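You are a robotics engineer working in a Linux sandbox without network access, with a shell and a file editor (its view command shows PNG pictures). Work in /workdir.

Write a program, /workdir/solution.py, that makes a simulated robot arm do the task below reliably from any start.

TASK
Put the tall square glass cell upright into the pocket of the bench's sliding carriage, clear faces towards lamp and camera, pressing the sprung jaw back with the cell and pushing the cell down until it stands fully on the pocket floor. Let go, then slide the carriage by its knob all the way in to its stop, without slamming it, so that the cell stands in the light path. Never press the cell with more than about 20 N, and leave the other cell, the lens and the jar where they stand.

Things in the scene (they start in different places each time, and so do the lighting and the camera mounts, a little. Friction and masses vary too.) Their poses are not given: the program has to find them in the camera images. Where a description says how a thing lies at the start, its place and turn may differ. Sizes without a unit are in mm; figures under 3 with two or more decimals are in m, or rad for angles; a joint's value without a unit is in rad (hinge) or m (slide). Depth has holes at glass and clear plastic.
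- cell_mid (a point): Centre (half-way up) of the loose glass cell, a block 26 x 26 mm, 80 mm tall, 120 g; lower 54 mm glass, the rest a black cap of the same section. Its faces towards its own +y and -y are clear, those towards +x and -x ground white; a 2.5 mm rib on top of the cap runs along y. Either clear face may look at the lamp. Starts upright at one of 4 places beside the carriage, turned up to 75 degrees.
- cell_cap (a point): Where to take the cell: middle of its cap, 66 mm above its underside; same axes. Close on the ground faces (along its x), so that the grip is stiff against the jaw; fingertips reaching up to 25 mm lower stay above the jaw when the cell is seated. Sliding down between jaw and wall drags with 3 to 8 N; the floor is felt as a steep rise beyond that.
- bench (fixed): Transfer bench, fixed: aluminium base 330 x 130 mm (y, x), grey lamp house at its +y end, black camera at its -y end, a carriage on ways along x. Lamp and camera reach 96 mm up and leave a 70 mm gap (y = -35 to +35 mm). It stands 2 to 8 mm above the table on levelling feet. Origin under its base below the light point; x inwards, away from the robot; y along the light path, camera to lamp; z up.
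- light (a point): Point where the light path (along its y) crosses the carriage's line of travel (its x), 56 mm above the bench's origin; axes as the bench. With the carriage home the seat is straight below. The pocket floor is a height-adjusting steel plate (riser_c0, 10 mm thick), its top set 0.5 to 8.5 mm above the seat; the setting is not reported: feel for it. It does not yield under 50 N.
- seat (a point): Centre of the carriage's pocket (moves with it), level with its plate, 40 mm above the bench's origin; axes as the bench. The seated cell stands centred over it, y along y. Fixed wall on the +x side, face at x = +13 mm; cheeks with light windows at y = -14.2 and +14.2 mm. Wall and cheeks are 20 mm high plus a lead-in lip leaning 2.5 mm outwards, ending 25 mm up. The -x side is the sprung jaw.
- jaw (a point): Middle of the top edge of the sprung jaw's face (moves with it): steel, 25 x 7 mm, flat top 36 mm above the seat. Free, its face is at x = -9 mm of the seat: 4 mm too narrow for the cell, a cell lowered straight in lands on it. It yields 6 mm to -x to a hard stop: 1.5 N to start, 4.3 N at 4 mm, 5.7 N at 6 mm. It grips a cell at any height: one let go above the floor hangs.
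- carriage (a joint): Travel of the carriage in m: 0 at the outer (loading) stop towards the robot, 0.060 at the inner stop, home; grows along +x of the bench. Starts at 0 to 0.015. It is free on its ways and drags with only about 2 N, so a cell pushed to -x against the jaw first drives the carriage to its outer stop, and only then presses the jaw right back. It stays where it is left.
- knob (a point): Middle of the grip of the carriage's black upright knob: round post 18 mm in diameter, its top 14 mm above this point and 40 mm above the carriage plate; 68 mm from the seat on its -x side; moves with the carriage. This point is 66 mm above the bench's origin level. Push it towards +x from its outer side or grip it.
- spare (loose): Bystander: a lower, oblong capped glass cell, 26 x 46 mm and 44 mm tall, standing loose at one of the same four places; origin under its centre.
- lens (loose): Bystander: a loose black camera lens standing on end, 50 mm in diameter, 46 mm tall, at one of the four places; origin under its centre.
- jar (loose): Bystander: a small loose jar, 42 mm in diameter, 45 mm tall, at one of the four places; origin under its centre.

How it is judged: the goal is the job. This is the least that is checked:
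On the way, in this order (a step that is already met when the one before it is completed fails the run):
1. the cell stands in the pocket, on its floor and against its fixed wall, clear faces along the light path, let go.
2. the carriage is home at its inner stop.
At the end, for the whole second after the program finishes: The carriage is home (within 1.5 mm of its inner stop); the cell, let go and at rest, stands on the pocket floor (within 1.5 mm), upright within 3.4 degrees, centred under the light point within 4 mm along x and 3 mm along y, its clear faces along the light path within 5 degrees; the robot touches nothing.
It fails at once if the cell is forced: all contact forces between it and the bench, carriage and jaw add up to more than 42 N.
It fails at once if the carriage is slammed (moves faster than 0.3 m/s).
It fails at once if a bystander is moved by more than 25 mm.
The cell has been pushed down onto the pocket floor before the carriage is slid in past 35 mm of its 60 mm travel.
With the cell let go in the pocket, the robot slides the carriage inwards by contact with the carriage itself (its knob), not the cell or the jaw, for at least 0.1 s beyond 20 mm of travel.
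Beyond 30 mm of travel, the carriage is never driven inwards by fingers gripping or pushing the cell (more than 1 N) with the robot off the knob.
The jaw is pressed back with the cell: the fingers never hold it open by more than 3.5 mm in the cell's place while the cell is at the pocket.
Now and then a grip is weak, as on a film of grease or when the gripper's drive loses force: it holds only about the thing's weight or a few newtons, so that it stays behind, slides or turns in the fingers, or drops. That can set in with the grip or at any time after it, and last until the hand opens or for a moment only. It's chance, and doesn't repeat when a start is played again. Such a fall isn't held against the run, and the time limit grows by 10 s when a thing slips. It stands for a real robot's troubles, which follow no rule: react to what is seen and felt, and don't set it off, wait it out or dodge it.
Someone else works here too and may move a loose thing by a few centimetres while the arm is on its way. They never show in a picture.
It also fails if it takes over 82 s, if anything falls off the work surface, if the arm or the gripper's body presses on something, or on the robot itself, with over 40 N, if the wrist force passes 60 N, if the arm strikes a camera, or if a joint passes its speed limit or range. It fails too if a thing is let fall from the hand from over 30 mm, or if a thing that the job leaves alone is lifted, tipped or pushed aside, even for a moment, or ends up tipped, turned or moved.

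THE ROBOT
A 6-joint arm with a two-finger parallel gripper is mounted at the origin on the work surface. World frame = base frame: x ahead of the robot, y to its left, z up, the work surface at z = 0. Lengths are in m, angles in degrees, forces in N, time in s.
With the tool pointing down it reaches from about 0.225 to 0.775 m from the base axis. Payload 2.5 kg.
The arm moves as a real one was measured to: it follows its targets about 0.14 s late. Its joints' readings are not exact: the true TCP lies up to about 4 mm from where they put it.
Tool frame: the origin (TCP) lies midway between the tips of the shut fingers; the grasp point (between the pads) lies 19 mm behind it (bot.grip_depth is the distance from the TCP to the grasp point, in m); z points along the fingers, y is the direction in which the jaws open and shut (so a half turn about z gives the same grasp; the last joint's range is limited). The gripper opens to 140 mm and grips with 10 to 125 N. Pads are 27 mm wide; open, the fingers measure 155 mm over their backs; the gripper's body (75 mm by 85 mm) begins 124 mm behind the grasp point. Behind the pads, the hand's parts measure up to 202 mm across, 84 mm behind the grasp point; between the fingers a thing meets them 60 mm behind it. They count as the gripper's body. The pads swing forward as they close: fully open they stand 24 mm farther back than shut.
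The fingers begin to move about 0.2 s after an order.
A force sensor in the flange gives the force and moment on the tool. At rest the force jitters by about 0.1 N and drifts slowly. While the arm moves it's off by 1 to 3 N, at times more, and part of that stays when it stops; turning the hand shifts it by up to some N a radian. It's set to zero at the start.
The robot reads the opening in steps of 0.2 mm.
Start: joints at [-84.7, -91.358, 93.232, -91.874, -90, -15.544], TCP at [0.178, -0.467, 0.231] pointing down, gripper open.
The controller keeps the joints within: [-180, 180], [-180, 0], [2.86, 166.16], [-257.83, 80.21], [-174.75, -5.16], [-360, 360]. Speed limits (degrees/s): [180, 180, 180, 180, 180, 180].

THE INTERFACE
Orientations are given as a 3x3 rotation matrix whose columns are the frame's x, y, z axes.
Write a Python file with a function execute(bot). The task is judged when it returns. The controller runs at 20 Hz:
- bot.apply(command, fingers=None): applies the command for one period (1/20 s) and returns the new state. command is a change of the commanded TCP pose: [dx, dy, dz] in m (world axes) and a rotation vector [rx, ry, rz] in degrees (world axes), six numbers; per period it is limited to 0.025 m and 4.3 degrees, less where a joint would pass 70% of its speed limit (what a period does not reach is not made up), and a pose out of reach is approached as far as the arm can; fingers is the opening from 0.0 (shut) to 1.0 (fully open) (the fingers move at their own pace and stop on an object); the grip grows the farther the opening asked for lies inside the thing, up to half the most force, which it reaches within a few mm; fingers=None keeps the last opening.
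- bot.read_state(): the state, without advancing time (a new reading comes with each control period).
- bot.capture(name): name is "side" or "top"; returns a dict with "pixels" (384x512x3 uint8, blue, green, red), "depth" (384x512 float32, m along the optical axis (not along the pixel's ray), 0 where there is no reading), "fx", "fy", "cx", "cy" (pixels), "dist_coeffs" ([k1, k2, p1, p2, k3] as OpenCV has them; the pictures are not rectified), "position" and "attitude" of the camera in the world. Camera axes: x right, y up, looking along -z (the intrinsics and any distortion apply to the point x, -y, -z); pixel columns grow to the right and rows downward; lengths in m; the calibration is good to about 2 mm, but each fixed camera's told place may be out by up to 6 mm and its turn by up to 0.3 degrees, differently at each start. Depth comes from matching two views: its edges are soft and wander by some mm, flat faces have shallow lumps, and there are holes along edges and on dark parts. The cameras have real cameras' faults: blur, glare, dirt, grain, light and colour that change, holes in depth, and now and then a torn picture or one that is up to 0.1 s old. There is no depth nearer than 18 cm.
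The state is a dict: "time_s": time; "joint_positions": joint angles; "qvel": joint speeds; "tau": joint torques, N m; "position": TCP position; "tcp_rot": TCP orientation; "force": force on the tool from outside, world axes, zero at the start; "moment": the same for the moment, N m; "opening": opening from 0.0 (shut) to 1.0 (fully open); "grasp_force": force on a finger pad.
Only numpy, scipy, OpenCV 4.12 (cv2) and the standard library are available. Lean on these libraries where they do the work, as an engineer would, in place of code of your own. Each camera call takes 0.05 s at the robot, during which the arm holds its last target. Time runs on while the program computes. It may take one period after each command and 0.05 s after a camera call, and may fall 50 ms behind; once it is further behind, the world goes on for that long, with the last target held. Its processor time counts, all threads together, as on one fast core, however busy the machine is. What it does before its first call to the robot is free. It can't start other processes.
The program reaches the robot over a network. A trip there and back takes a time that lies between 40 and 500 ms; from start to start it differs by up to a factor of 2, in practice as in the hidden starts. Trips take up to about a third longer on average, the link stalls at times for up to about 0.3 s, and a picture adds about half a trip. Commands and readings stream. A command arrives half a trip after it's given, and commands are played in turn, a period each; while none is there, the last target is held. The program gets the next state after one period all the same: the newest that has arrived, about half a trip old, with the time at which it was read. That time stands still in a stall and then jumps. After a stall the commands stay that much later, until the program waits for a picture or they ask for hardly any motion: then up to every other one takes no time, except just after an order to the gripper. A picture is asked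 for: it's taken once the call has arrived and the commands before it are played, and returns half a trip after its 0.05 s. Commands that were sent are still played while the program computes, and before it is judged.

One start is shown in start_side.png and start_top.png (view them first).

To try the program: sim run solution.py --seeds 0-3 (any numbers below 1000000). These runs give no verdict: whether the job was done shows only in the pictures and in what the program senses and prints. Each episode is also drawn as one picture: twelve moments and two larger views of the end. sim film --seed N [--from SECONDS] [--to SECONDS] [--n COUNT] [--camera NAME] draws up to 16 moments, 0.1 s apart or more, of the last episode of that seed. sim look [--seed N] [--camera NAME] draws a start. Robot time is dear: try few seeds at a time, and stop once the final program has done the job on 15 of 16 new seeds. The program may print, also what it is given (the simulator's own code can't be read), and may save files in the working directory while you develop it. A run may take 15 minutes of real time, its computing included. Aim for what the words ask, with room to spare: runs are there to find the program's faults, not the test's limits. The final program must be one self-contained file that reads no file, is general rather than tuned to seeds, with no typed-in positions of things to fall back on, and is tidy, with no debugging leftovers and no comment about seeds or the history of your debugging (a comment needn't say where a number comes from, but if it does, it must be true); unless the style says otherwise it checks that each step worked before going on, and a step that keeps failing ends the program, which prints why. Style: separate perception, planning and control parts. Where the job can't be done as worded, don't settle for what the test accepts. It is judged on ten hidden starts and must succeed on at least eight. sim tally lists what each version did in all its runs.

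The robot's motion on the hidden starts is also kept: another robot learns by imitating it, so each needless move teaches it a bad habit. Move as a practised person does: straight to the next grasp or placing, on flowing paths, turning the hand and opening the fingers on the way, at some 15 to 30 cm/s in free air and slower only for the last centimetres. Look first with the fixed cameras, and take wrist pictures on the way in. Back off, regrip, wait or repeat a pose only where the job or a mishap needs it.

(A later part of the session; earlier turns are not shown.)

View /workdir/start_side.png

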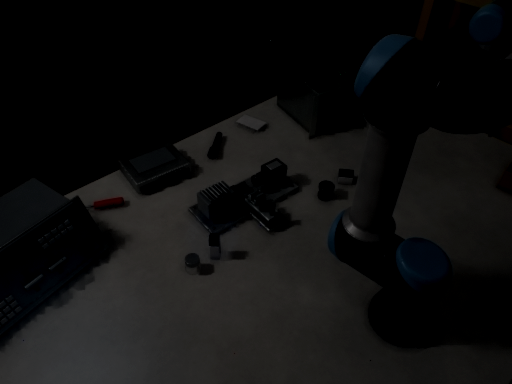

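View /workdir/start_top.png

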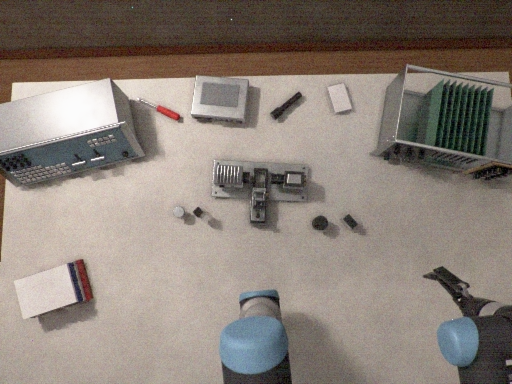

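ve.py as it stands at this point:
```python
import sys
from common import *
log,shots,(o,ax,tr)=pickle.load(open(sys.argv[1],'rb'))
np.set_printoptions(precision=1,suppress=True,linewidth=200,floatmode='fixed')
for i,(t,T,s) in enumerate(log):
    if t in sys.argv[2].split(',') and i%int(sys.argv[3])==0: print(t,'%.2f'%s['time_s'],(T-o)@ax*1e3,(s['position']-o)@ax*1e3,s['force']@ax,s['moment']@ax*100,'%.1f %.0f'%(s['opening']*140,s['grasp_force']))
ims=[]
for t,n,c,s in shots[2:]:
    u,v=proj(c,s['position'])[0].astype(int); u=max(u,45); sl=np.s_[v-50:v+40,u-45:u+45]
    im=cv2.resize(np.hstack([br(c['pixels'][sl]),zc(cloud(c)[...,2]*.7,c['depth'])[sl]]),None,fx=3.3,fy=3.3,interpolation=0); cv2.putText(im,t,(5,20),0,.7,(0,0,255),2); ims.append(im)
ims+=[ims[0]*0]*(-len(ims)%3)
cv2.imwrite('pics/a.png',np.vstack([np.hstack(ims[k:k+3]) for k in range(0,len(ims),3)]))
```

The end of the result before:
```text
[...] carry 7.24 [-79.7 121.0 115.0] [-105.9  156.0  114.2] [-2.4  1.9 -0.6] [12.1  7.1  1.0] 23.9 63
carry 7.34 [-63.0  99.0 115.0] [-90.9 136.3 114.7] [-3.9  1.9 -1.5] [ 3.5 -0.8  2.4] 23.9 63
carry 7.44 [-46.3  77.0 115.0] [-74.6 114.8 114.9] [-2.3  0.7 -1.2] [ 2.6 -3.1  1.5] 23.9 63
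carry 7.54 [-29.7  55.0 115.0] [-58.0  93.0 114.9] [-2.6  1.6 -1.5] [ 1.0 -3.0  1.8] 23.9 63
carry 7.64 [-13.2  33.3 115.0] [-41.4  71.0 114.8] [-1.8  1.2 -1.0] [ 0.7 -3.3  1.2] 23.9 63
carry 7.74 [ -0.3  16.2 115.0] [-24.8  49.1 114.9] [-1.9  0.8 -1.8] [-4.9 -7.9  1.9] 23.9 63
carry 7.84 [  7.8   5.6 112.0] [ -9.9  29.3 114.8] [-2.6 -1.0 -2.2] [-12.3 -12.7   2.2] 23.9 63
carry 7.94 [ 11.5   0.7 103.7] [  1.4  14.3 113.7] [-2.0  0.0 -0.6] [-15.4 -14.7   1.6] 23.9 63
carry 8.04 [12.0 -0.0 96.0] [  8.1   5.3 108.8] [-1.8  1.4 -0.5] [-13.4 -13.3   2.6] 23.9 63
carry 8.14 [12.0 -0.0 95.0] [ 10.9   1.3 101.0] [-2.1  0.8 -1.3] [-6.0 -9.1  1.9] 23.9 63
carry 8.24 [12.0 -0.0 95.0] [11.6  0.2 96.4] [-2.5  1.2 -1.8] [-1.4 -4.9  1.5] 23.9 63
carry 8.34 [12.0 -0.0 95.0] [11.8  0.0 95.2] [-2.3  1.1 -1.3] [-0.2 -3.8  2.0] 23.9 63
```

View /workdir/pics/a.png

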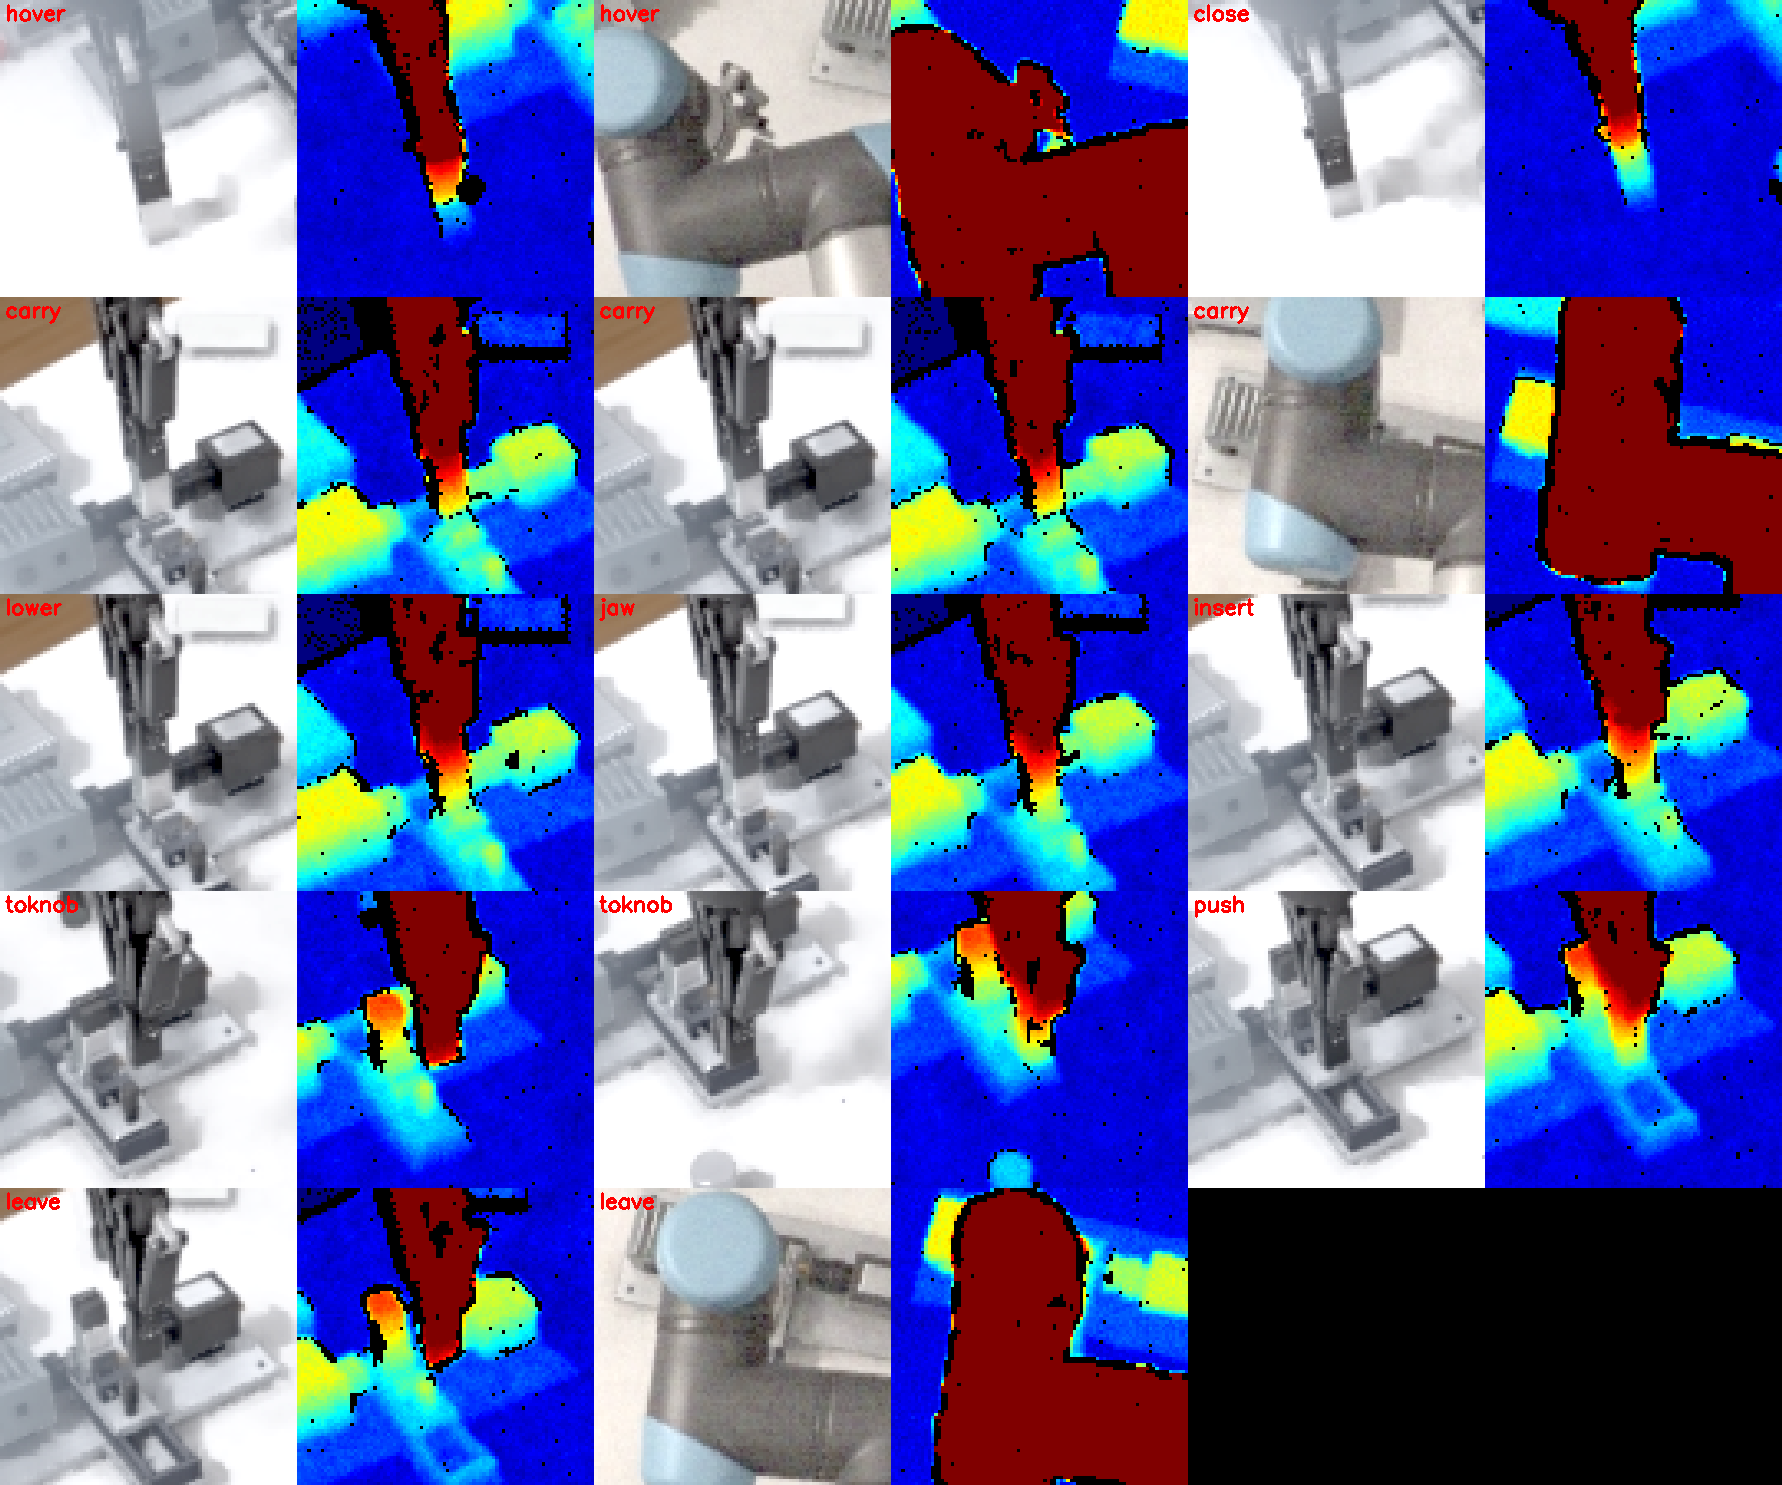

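```bash
cd /workdir; python3 ve.py data/e279.pkl lower,jaw,back,insert,open 2; python3 ve.py data/e279.pkl push,leave 3
```

```text
lower 8.78 [12.0 -0.0 94.0] [11.9 -0.0 94.9] [-1.8  1.0 -0.9] [ 0.3 -3.7  1.7] 23.9 63
lower 8.88 [12.0 -0.0 92.0] [12.0 -0.0 94.6] [-1.6  1.2 -1.0] [-0.4 -2.9  2.2] 23.9 63
lower 8.97 [12.0 -0.0 90.0] [11.9 -0.0 93.1] [-1.6  1.1 -1.0] [ 0.1 -3.1  1.8] 23.9 63
lower 9.07 [12.0 -0.0 88.0] [11.9 -0.0 91.3] [-2.6  1.2 -0.8] [ 0.1 -3.4  1.5] 23.9 63
lower 9.18 [12.0 -0.0 86.0] [11.9 -0.0 89.3] [-2.0  0.9 -1.3] [ 0.4 -2.9  0.6] 23.9 63
lower 9.28 [12.0 -0.0 84.0] [11.9 -0.0 87.3] [-1.5  0.9 -1.4] [ 0.5 -2.8  0.7] 23.9 63
lower 9.38 [12.0 -0.0 82.0] [11.9 -0.0 85.3] [-2.2  1.2 -0.8] [ 0.3 -4.8  2.3] 23.9 63
lower 9.47 [12.0 -0.0 80.0] [11.9 -0.0 83.3] [-1.9  1.0 -0.9] [ 0.3 -4.0  1.3] 23.9 63
lower 9.57 [12.0 -0.0 80.0] [11.9 -0.0 81.3] [-2.3  0.5 -1.1] [ 1.0 -3.9  0.4] 23.9 63
lower 9.68 [12.0 -0.0 80.0] [11.9 -0.0 80.2] [-2.4  1.5 -0.6] [-0.2 -4.2  1.5] 23.9 63
lower 9.78 [12.0 -0.0 80.0] [11.9 -0.0 79.9] [-1.9  1.2 -0.8] [ 0.2 -4.3  0.9] 23.9 63
jaw 9.99 [11.2 -0.0 80.0] [11.9 -0.0 79.9] [-2.1  1.3 -0.7] [ 0.4 -4.6  0.8] 23.9 63
jaw 10.09 [10.4 -0.0 80.0] [11.5  0.0 79.8] [-1.8  1.0 -0.8] [ 0.7 -3.9  0.3] 23.9 63
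jaw 10.19 [ 9.6 -0.0 80.0] [10.8  0.0 79.9] [-2.0  0.8 -1.2] [ 0.1 -3.0  0.8] 23.9 63
jaw 10.29 [ 8.8 -0.0 80.0] [10.1 -0.0 79.8] [-1.8  0.9 -1.7] [ 0.7 -3.2  1.0] 23.9 63
jaw 10.39 [ 8.0 -0.0 80.0] [ 9.3 -0.0 79.9] [-1.9  1.3 -1.1] [ 0.3 -3.5  0.7] 23.9 63
jaw 10.49 [ 7.2 -0.0 80.0] [ 8.5 -0.0 79.9] [-2.1  0.5 -1.8] [ 0.4 -3.0  0.5] 23.9 63
jaw 10.59 [ 6.4 -0.0 80.0] [ 7.7 -0.0 79.9] [-1.7  0.8 -1.1] [ 1.0 -2.4  0.5] 23.9 63
jaw 10.69 [ 5.6 -0.0 80.0] [ 6.9 -0.0 79.9] [-1.2  1.4 -0.9] [ 0.7 -3.2  1.7] 23.9 63
jaw 10.79 [ 4.8 -0.0 80.0] [ 6.1 -0.0 79.9] [-1.6  1.0 -1.3] [-0.4 -2.7  1.9] 23.9 63
jaw 10.89 [ 4.0 -0.0 80.0] [ 5.3 -0.0 79.9] [-1.4  0.7 -1.1] [ 1.1 -2.0  0.2] 23.9 63
jaw 10.99 [ 3.2 -0.0 80.0] [ 4.5 -0.0 79.9] [-0.9  0.6 -1.5] [ 1.1 -2.3  1.5] 23.9 63
jaw 11.09 [ 2.4 -0.0 80.0] [ 3.7 -0.0 79.9] [-1.5  0.9 -1.3] [ 1.0 -2.4  0.9] 23.9 63
jaw 11.19 [ 1.6 -0.0 80.0] [ 3.1 -0.0 80.0] [ 0.3  0.8 -1.3] [  1.6 -70.6   3.1] 23.9 63
jaw 11.29 [ 0.8 -0.0 80.0] [ 2.4 -0.0 80.0] [ 0.5  1.2 -1.1] [  1.6 -86.0   3.7] 23.9 63
jaw 11.39 [-0.0 -0.0 80.0] [ 1.6 -0.0 80.0] [ 0.0  0.6 -1.5] [  1.3 -81.4   3.3] 23.9 63
jaw 11.49 [-0.8 -0.0 80.0] [ 0.8 -0.0 80.0] [ 0.1  0.7 -1.8] [  0.8 -83.2   3.1] 23.9 63
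jaw 11.59 [-1.6 -0.0 80.0] [-0.0 -0.0 80.0] [ 0.4  1.1 -2.0] [  0.2 -82.5   5.1] 23.9 63
jaw 11.69 [-2.4 -0.0 80.0] [-0.8 -0.0 80.0] [ 0.4  0.5 -1.6] [  0.9 -81.5   3.7] 23.9 63
jaw 11.79 [-3.2 -0.0 80.0] [-1.6 -0.0 80.0] [ 0.8  1.2 -1.2] [ -0.7 -83.7   4.1] 23.9 63
jaw 11.89 [-4.0 -0.0 80.0] [-2.4 -0.0 80.0] [ 0.6  0.8 -1.7] [ -1.8 -81.9   4.9] 23.9 63
jaw 11.99 [-4.8 -0.0 80.0] [-3.2 -0.0 80.0] [ 0.5  0.9 -1.2] [ -2.2 -83.2   4.0] 23.9 63
jaw 12.09 [-5.6 -0.0 80.0] [-4.0 -0.1 80.0] [ 0.7  0.9 -1.7] [ -2.9 -83.2   4.7] 23.9 63
jaw 12.19 [-6.4 -0.0 80.0] [-4.8 -0.1 80.0] [ 0.4  1.2 -1.7] [ -3.2 -82.1   4.1] 23.9 63
jaw 12.29 [-7.2 -0.0 80.0] [-5.6 -0.1 80.0] [ 0.7  1.0 -2.1] [ -3.8 -82.6   4.8] 23.9 63
jaw 12.39 [-8.0 -0.0 80.0] [-6.4 -0.1 80.0] [ 0.6  0.8 -1.5] [ -3.7 -81.7   4.6] 23.9 63
jaw 12.49 [-8.8 -0.0 80.0] [-7.2 -0.1 80.0] [ 1.3  0.5 -2.0] [  -2.3 -102.0    4.5] 23.9 63
jaw 12.59 [-9.6 -0.0 80.0] [-7.9 -0.1 80.0] [ 1.4  0.5 -2.2] [  -1.5 -120.9    4.5] 23.9 63
jaw 12.69 [-10.4  -0.0  80.0] [-8.6 -0.1 80.1] [ 1.9  0.5 -1.7] [  -0.1 -139.6    5.9] 23.9 63
jaw 12.79 [-11.2  -0.0  80.0] [-9.4 -0.1 80.1] [ 2.1  0.8 -2.0] [   0.4 -157.9    6.0] 23.9 63
jaw 12.89 [-12.0  -0.0  80.0] [-10.1  -0.1  80.1] [ 2.3  1.4 -1.8] [   0.9 -177.0    6.1] 23.9 63
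jaw 12.99 [-12.8  -0.0  80.0] [-10.8  -0.1  80.2] [ 3.4  0.8 -1.8] [   0.9 -194.7    7.0] 23.9 63
jaw 13.09 [-13.6  -0.0  80.0] [-11.6  -0.1  80.2] [ 3.6  1.2 -2.2] [   1.4 -213.2    7.0] 23.9 63
jaw 13.19 [-14.4  -0.0  80.0] [-12.3  -0.1  80.2] [ 5.1  0.7 -2.7] [   4.4 -268.7    8.5] 23.9 63
jaw 13.29 [-15.2  -0.0  80.0] [-12.6  -0.1  80.4] [ 7.9  1.4 -2.3] [   4.8 -378.4   12.0] 23.9 63
jaw 13.39 [-15.2  -0.0  80.0] [-13.0  -0.1  80.6] [10.7  1.1 -2.7] [   7.1 -486.0   13.8] 23.9 63
jaw 13.49 [-15.2  -0.0  80.0] [-13.2  -0.2  80.8] [11.8  0.9 -2.8] [   7.8 -531.5   15.1] 23.9 63
jaw 13.59 [-15.2  -0.0  80.0] [-13.2  -0.2  80.8] [11.6  0.6 -3.3] [   9.8 -545.1   15.1] 23.9 63
jaw 13.69 [-15.2  -0.0  80.0] [-13.2  -0.2  80.8] [12.0  0.9 -3.1] [   9.2 -548.6   15.0] 23.9 63
back 13.91 [-14.7  -0.0  80.0] [-13.2  -0.2  80.8] [11.9  1.0 -3.3] [  11.2 -545.9   15.4] 23.9 63
back 14.01 [-14.2  -0.0  80.0] [-13.1  -0.2  80.8] [10.5  0.8 -2.5] [   5.6 -494.7   13.8] 23.9 63
back 14.11 [-13.7  -0.0  80.0] [-12.9  -0.2  80.7] [ 9.2  1.1 -1.1] [  -3.2 -420.4   13.0] 23.9 63
back 14.21 [-13.2  -0.0  80.0] [-12.6  -0.2  80.7] [ 6.9  0.6 -0.1] [ -11.4 -341.1   11.7] 23.9 63
back 14.31 [-13.2  -0.0  80.0] [-12.4  -0.2  80.6] [ 5.6  0.9 -0.6] [ -12.9 -279.2   10.2] 23.9 63
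back 14.41 [-13.2  -0.0  80.0] [-12.3  -0.2  80.5] [ 4.9  0.8 -0.2] [ -12.3 -253.8    9.7] 23.9 63
back 14.51 [-13.2  -0.0  80.0] [-12.3  -0.1  80.5] [ 4.4  0.9 -0.5] [ -13.0 -247.2   10.0] 23.9 63
insert 14.61 [-13.2  -0.0  79.4] [-12.3  -0.1  80.4] [ 4.6  0.9 -0.2] [ -12.6 -243.2    9.9] 23.9 63
insert 14.71 [-13.2  -0.0  78.8] [-12.3  -0.1  80.2] [ 4.6  1.2 -0.6] [  -8.1 -243.5    9.1] 23.9 63
insert 14.81 [-13.2  -0.0  78.2] [-12.2  -0.1  79.7] [ 4.3  1.0 -0.8] [  -7.3 -247.1    8.8] 23.9 63
insert 14.91 [-13.2  -0.0  77.6] [-12.2  -0.1  79.1] [ 4.3  0.9 -0.3] [  -7.4 -249.0    8.6] 23.9 63
insert 15.01 [-13.2  -0.0  77.0] [-12.2  -0.1  78.5] [ 4.3  1.2 -0.1] [  -7.9 -250.8    9.4] 23.9 63
insert 15.11 [-13.2  -0.0  76.4] [-12.2  -0.1  77.9] [ 3.8  1.3 -0.3] [  -8.0 -252.4   10.2] 23.9 63
insert 15.21 [-13.2  -0.0  75.8] [-12.2  -0.1  77.3] [ 4.3  1.3 -0.1] [  -7.9 -252.7    9.3] 23.9 63
insert 15.31 [-13.2  -0.0  75.2] [-12.2  -0.1  76.7] [ 4.6  1.2 -0.0] [  -8.7 -254.4   10.0] 23.9 63
insert 15.41 [-13.2  -0.0  74.6] [-12.2  -0.1  76.1] [4.8 1.1 0.4] [  -8.5 -255.0   10.5] 23.9 63
insert 15.51 [-13.2  -0.0  74.0] [-12.2  -0.1  75.5] [4.2 1.6 0.7] [  -9.1 -257.0   10.8] 23.9 63
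insert 15.61 [-13.2  -0.0  73.4] [-12.2  -0.1  74.9] [4.2 1.3 0.6] [  -8.9 -257.3   10.6] 23.9 63
insert 15.71 [-13.2  -0.0  72.8] [-12.2  -0.1  74.3] [4.7 1.0 0.2] [  -8.5 -258.7   10.4] 23.9 63
insert 15.81 [-13.2  -0.0  72.2] [-12.2  -0.1  73.7] [ 4.6  1.3 -0.2] [  -7.7 -258.7   10.7] 23.9 63
insert 15.91 [-13.2  -0.0  71.6] [-12.2  -0.1  73.1] [4.4 1.6 0.4] [  -8.6 -260.9   10.3] 23.9 63
insert 16.01 [-13.2  -0.0  71.0] [-12.2  -0.1  72.5] [4.5 1.0 0.7] [  -8.1 -261.9   10.1] 23.9 63
insert 16.11 [-13.2  -0.0  70.4] [-12.2  -0.1  71.9] [4.1 0.9 0.7] [  -8.2 -261.8   11.0] 23.9 63
insert 16.21 [-13.2  -0.0  69.8] [-12.2  -0.1  71.3] [5.1 1.1 0.4] [  -8.1 -262.5   10.2] 23.9 63
insert 16.31 [-13.2  -0.0  69.2] [-12.2  -0.1  70.7] [4.9 1.1 0.6] [  -8.3 -262.3   10.7] 23.9 63
insert 16.41 [-13.2  -0.0  68.6] [-12.2  -0.1  70.1] [5.0 1.0 0.1] [  -6.7 -263.9   10.5] 23.9 63
insert 16.51 [-13.2  -0.0  68.0] [-12.2  -0.1  69.5] [5.2 1.0 0.3] [  -8.8 -264.8   11.0] 23.9 63
insert 16.61 [-13.2  -0.0  67.4] [-12.2  -0.1  69.0] [4.7 1.4 0.1] [  -7.8 -265.8   11.0] 23.9 63
insert 16.71 [-13.2  -0.0  66.8] [-12.1  -0.1  68.4] [4.9 0.9 0.1] [  -7.6 -266.4   11.0] 23.9 63
insert 16.81 [-13.2  -0.0  66.2] [-12.1  -0.1  67.8] [ 5.3  0.6 -0.0] [  -7.1 -267.5   10.3] 23.9 63
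insert 16.91 [-13.2  -0.0  65.6] [-12.1  -0.1  67.2] [5.2 0.6 0.7] [  -7.3 -268.7    8.9] 23.9 63
insert 17.01 [-13.2  -0.0  65.0] [-12.1  -0.1  66.6] [ 5.1  0.9 -0.1] [  -7.4 -268.4   10.7] 23.9 63
insert 17.11 [-13.2  -0.0  64.4] [-12.1  -0.1  66.0] [ 4.9  0.9 -0.2] [  -7.2 -270.2   10.3] 23.9 63
insert 17.21 [-13.2  -0.0  63.8] [-12.1  -0.1  65.4] [ 4.7  1.0 -0.2] [  -6.5 -269.9   11.0] 23.9 63
insert 17.31 [-13.2  -0.0  63.2] [-12.1  -0.1  64.8] [ 5.0  1.0 -0.1] [  -6.7 -270.5   10.3] 23.9 63
insert 17.41 [-13.2  -0.0  62.6] [-12.1  -0.1  64.2] [ 4.6  1.3 -0.2] [  -7.2 -271.9    9.9] 23.9 63
insert 17.51 [-13.2  -0.0  62.0] [-12.1  -0.1  63.6] [ 5.4  0.9 -0.4] [  -7.0 -272.6    9.8] 23.9 63
insert 17.61 [-13.2  -0.0  61.4] [-12.1  -0.1  63.0] [5.2 0.8 0.1] [  -6.5 -273.8   10.6] 23.9 63
insert 17.71 [-13.2  -0.0  60.8] [-12.1  -0.1  62.4] [ 5.6  0.4 -0.1] [  -5.6 -275.5   10.9] 23.9 63
insert 17.81 [-13.2  -0.0  60.2] [-12.1  -0.1  61.8] [5.0 1.1 0.2] [  -6.6 -276.0   10.5] 23.9 63
insert 17.91 [-13.2  -0.0  59.6] [-12.1  -0.1  61.2] [4.9 0.9 0.5] [  -5.8 -276.7   11.1] 23.9 63
insert 18.01 [-13.2  -0.0  59.0] [-12.1  -0.1  60.6] [5.1 0.9 0.2] [  -5.4 -277.0   10.7] 23.9 63
insert 18.11 [-13.2  -0.0  58.4] [-12.1  -0.1  60.0] [5.2 1.1 0.3] [  -5.4 -278.9   10.9] 23.9 63
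insert 18.21 [-13.2  -0.0  57.8] [-12.1  -0.1  59.4] [5.4 1.0 0.6] [  -5.6 -279.7   11.8] 23.9 63
insert 18.31 [-13.2  -0.0  57.2] [-12.1  -0.1  58.8] [5.5 1.6 0.8] [  -5.1 -280.8   11.6] 23.9 63
insert 18.41 [-13.2  -0.0  56.6] [-12.1  -0.1  58.2] [5.5 1.6 0.8] [  -5.8 -280.7   11.8] 23.9 63
insert 18.51 [-13.2  -0.0  56.0] [-12.1  -0.1  57.6] [ 5.3  1.5 -0.1] [  -6.0 -282.2   11.2] 23.9 63
insert 18.61 [-13.2  -0.0  55.4] [-12.1  -0.1  57.0] [5.1 1.2 0.2] [  -5.1 -282.7   11.5] 23.9 64
insert 18.71 [-13.2  -0.0  54.8] [-12.1  -0.1  56.4] [5.5 1.4 0.4] [  -3.7 -282.7   12.0] 23.9 63
insert 18.81 [-13.2  -0.0  54.2] [-12.0  -0.1  55.8] [4.6 1.3 4.5] [  -3.0 -249.2   11.0] 23.9 64
insert 18.91 [-13.2  -0.0  53.6] [-11.9  -0.1  55.7] [ 1.8  0.9 11.1] [ -19.9 -145.7   10.1] 23.9 65
insert 19.01 [-13.2  -0.0  53.3] [-11.7  -0.0  55.6] [ 0.2  0.9 17.2] [-29.4 -94.4   9.0] 23.9 65
insert 19.11 [-13.2  -0.0  53.3] [-11.5  -0.0  55.6] [-0.4  0.8 21.1] [-38.0 -59.2   8.9] 23.9 66
insert 19.21 [-13.2  -0.0  53.3] [-11.5  -0.0  55.6] [-1.0  1.0 21.8] [-39.0 -53.3   9.3] 23.9 66
insert 19.31 [-13.2  -0.0  53.3] [-11.5  -0.0  55.5] [-0.9  0.8 21.8] [-39.6 -48.6   9.4] 23.9 66
open 19.52 [-13.2  -0.0  53.3] [-11.5  -0.0  55.6] [-0.8  0.8 22.0] [-39.8 -47.5   9.2] 23.9 66
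open 19.62 [-13.2  -0.0  53.3] [-11.5  -0.0  55.5] [-1.2  0.5 21.5] [-39.4 -47.9   9.2] 23.9 66
open 19.73 [-13.2  -0.0  53.3] [-11.5  -0.0  55.5] [2.7 0.1 8.8] [ -40.3 -185.6    9.3] 24.9 39
open 19.82 [-13.2  -0.0  53.3] [-13.1  -0.0  53.6] [-2.0  1.4  0.1] [ 0.7 -2.0  2.0] 48.2 0
open 19.93 [-13.2  -0.0  53.3] [-13.2  -0.0  53.3] [-2.1  1.4 -0.1] [-0.1 -3.4  1.8] 55.9 0
open 20.02 [-13.2  -0.0  53.3] [-13.2   0.0  53.3] [-2.0  1.4  0.4] [-0.3 -2.2  1.5] 55.9 0
open 20.12 [-13.2  -0.0  53.3] [-13.2  -0.0  53.3] [-1.8  1.2 -0.2] [-0.2 -2.3  1.5] 55.9 0
open 20.23 [-13.2  -0.0  53.3] [-13.2  -0.0  53.3] [-1.9  1.7 -0.1] [-0.7 -2.0  2.2] 55.9 0
push 24.01 [-109.8   -0.0   22.0] [-112.4   -0.0   22.0] [-2.5  1.1  0.3] [-0.6 -1.3 -0.4] 0.0 0
push 24.16 [-106.8   -0.0   22.0] [-110.1    0.0   22.0] [-2.2  1.3  0.4] [ 0.3 -2.9  1.0] 0.0 0
push 24.31 [-103.8   -0.0   22.0] [-107.2    0.0   22.0] [-2.5  0.6 -0.3] [ 0.8 -3.1  0.3] 0.0 0
push 24.46 [-100.8   -0.0   22.0] [-104.5   -0.0   22.0] [-2.1  1.1  0.3] [ 0.3 -2.8  1.4] 0.0 0
push 24.61 [-97.8  -0.0  22.0] [-101.7   -0.0   22.0] [-2.2  0.9  0.0] [ 0.3 -3.0  1.3] 0.0 0
push 24.76 [-94.8  -0.0  22.0] [-98.7  -0.0  22.0] [-2.9  1.1 -0.1] [ 0.2 -3.3  1.0] 0.0 0
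push 24.91 [-91.8  -0.0  22.0] [-95.7  -0.0  22.0] [-2.4  1.3  0.3] [ 0.6 -2.9  1.2] 0.0 0
push 25.06 [-88.8  -0.0  22.0] [-92.9   0.0  22.0] [-4.7  0.9  1.1] [-4.8 65.4  0.1] -0.0 1
push 25.21 [-85.8  -0.0  22.0] [-89.9   0.0  22.0] [-4.6  1.1  1.1] [-2.0 66.8 -0.1] -0.0 1
push 25.36 [-82.8  -0.0  22.0] [-86.9   0.0  22.0] [-5.0  1.0  1.0] [ 2.3 67.2  0.3] -0.0 1
push 25.51 [-79.8  -0.0  22.0] [-83.9   0.1  22.0] [-5.2  1.0  2.2] [ 5.3 65.6  1.0] -0.0 1
push 25.66 [-76.8  -0.0  22.0] [-80.9   0.1  22.0] [-4.4  1.2  2.2] [ 9.1 66.3  0.6] -0.0 1
push 25.81 [-73.8  -0.0  22.0] [-77.9   0.1  22.0] [-4.5  1.7  1.6] [10.5 66.8  1.5] -0.0 1
push 25.96 [-70.8  -0.0  22.0] [-74.9   0.1  22.0] [-4.3  1.4  2.0] [14.9 66.1  0.5] -0.0 1
push 26.11 [-67.8  -0.0  22.0] [-71.9   0.1  22.0] [-4.4  1.1  1.6] [19.1 66.6  0.8] -0.0 1
push 26.26 [-64.8  -0.0  22.0] [-68.9   0.1  22.0] [-4.8  1.3  1.4] [22.1 66.5  0.7] -0.0 1
push 26.41 [-62.3  -0.0  22.0] [-65.9   0.1  22.0] [-4.9  1.6  1.7] [24.5 66.5  1.0] -0.0 1
push 26.56 [-60.8  -0.0  22.0] [-63.2   0.1  22.0] [-4.6  1.2  1.5] [28.0 62.7 -0.5] -0.0 1
push 26.71 [-59.3  -0.0  22.0] [-61.4   0.2  22.0] [-4.7  1.3  1.5] [29.7 63.6 -0.2] -0.0 1
push 26.86 [-57.8  -0.0  22.0] [-59.9   0.2  22.0] [-5.1  1.3  2.3] [30.4 63.8  0.3] -0.0 1
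push 27.01 [-56.3  -0.0  22.0] [-58.4   0.2  22.0] [-4.8  2.1  1.6] [32.3 63.4  0.9] -0.0 1
push 27.16 [-54.8  -0.0  22.0] [-56.9   0.2  22.0] [-4.4  2.2  1.7] [34.3 65.1  0.8] -0.0 1
push 27.31 [-53.3  -0.0  22.0] [-55.4   0.2  22.0] [-4.8  2.1  2.2] [35.5 64.1  1.7] -0.0 1
push 27.46 [-51.8  -0.0  22.0] [-53.9   0.2  22.0] [-4.8  1.7  1.8] [36.8 64.1  1.3] -0.0 1
push 27.61 [-50.3  -0.0  22.0] [-52.4   0.2  22.0] [-4.7  1.7  2.0] [38.8 64.2  0.5] -0.0 1
push 27.76 [-48.8  -0.0  22.0] [-50.9   0.2  22.0] [-4.6  2.7  2.1] [39.5 63.7  2.1] -0.0 1
push 27.91 [-47.3  -0.0  22.0] [-49.4   0.2  22.0] [-4.7  2.3  2.7] [41.8 64.6  1.6] -0.0 1
push 28.06 [-45.8  -0.0  22.0] [-47.9   0.2  22.0] [-4.6  2.4  1.6] [43.1 65.0  1.9] -0.0 1
push 28.21 [-44.3   0.0  22.0] [-46.4   0.2  22.0] [-4.4  2.4  2.2] [44.8 64.2  2.3] -0.0 1
push 28.36 [-42.8   0.0  22.0] [-44.9   0.2  22.0] [-4.7  2.4  2.1] [46.0 63.7  1.3] -0.0 1
push 28.51 [-41.3   0.0  22.0] [-43.4   0.2  22.0] [-4.1  2.2  1.7] [46.9 65.2  1.7] -0.0 1
push 28.66 [-39.8   0.0  22.0] [-41.9   0.2  22.1] [-3.8  2.1  2.1] [48.4 64.9  1.3] -0.0 1
push 28.81 [-38.3   0.0  22.0] [-40.4   0.2  22.0] [-3.7  2.3  2.3] [44.4 65.0  1.3] -0.0 1
push 28.96 [-36.8   0.0  22.0] [-38.9   0.2  22.0] [-4.7  2.5  2.1] [46.4 65.0  2.0] -0.0 1
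push 29.11 [-35.3   0.0  22.0] [-37.4   0.2  22.0] [-4.2  2.3  1.8] [49.0 63.5  1.5] -0.0 1
push 29.26 [-33.8   0.0  22.0] [-35.9   0.3  22.0] [-5.0  2.4  2.2] [50.4 64.5  0.6] -0.0 1
push 29.41 [-32.3   0.0  22.0] [-34.4   0.3  22.0] [-4.8  2.4  1.8] [52.0 64.7  1.5] -0.0 1
push 29.56 [-30.8   0.0  22.0] [-33.5   0.3  21.9] [-12.9   1.9   8.3] [ 30.5 329.2  -0.8] -0.0 5
push 29.71 [-30.8   0.0  22.0] [-32.9   0.3  21.9] [-22.6   0.7  14.5] [ -4.8 644.6  -3.0] -0.0 10
push 29.86 [-30.8   0.0  22.0] [-32.8   0.3  21.9] [-24.8   0.2  15.5] [-18.2 721.2  -3.8] -0.2 11
leave 30.15 [-31.7   0.0  22.0] [-32.8   0.3  21.9] [-25.0   0.5  15.7] [-18.8 728.7  -3.7] -0.2 11
leave 30.30 [-43.1   0.0  24.0] [-33.7   0.4  21.9] [-10.3   2.4   6.1] [ 33.9 268.9   0.2] -0.0 4
leave 30.45 [-48.9   0.0  38.9] [-41.4  -0.0  24.2] [-2.1  0.6 -1.1] [-0.2  2.1  2.1] -0.0 0
leave 30.60 [-54.7   0.0  69.5] [-48.3  -0.0  37.6] [-1.8  1.4 -2.0] [ 0.3 -2.8  0.9] -0.0 0
leave 30.75 [-59.2   0.0  93.9] [-53.6   0.0  64.9] [-2.1  1.0  0.4] [-0.0 -2.2  0.7] -0.0 0
leave 30.90 [-60.8   0.0 102.0] [-58.0   0.1  89.7] [-2.2  0.5  1.0] [ 0.5 -0.1  1.1] -0.0 0
leave 31.05 [-60.8   0.0 102.0] [-60.1   0.1 100.2] [-1.7  1.1 -0.2] [-0.1  0.2  0.5] -0.0 0
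```

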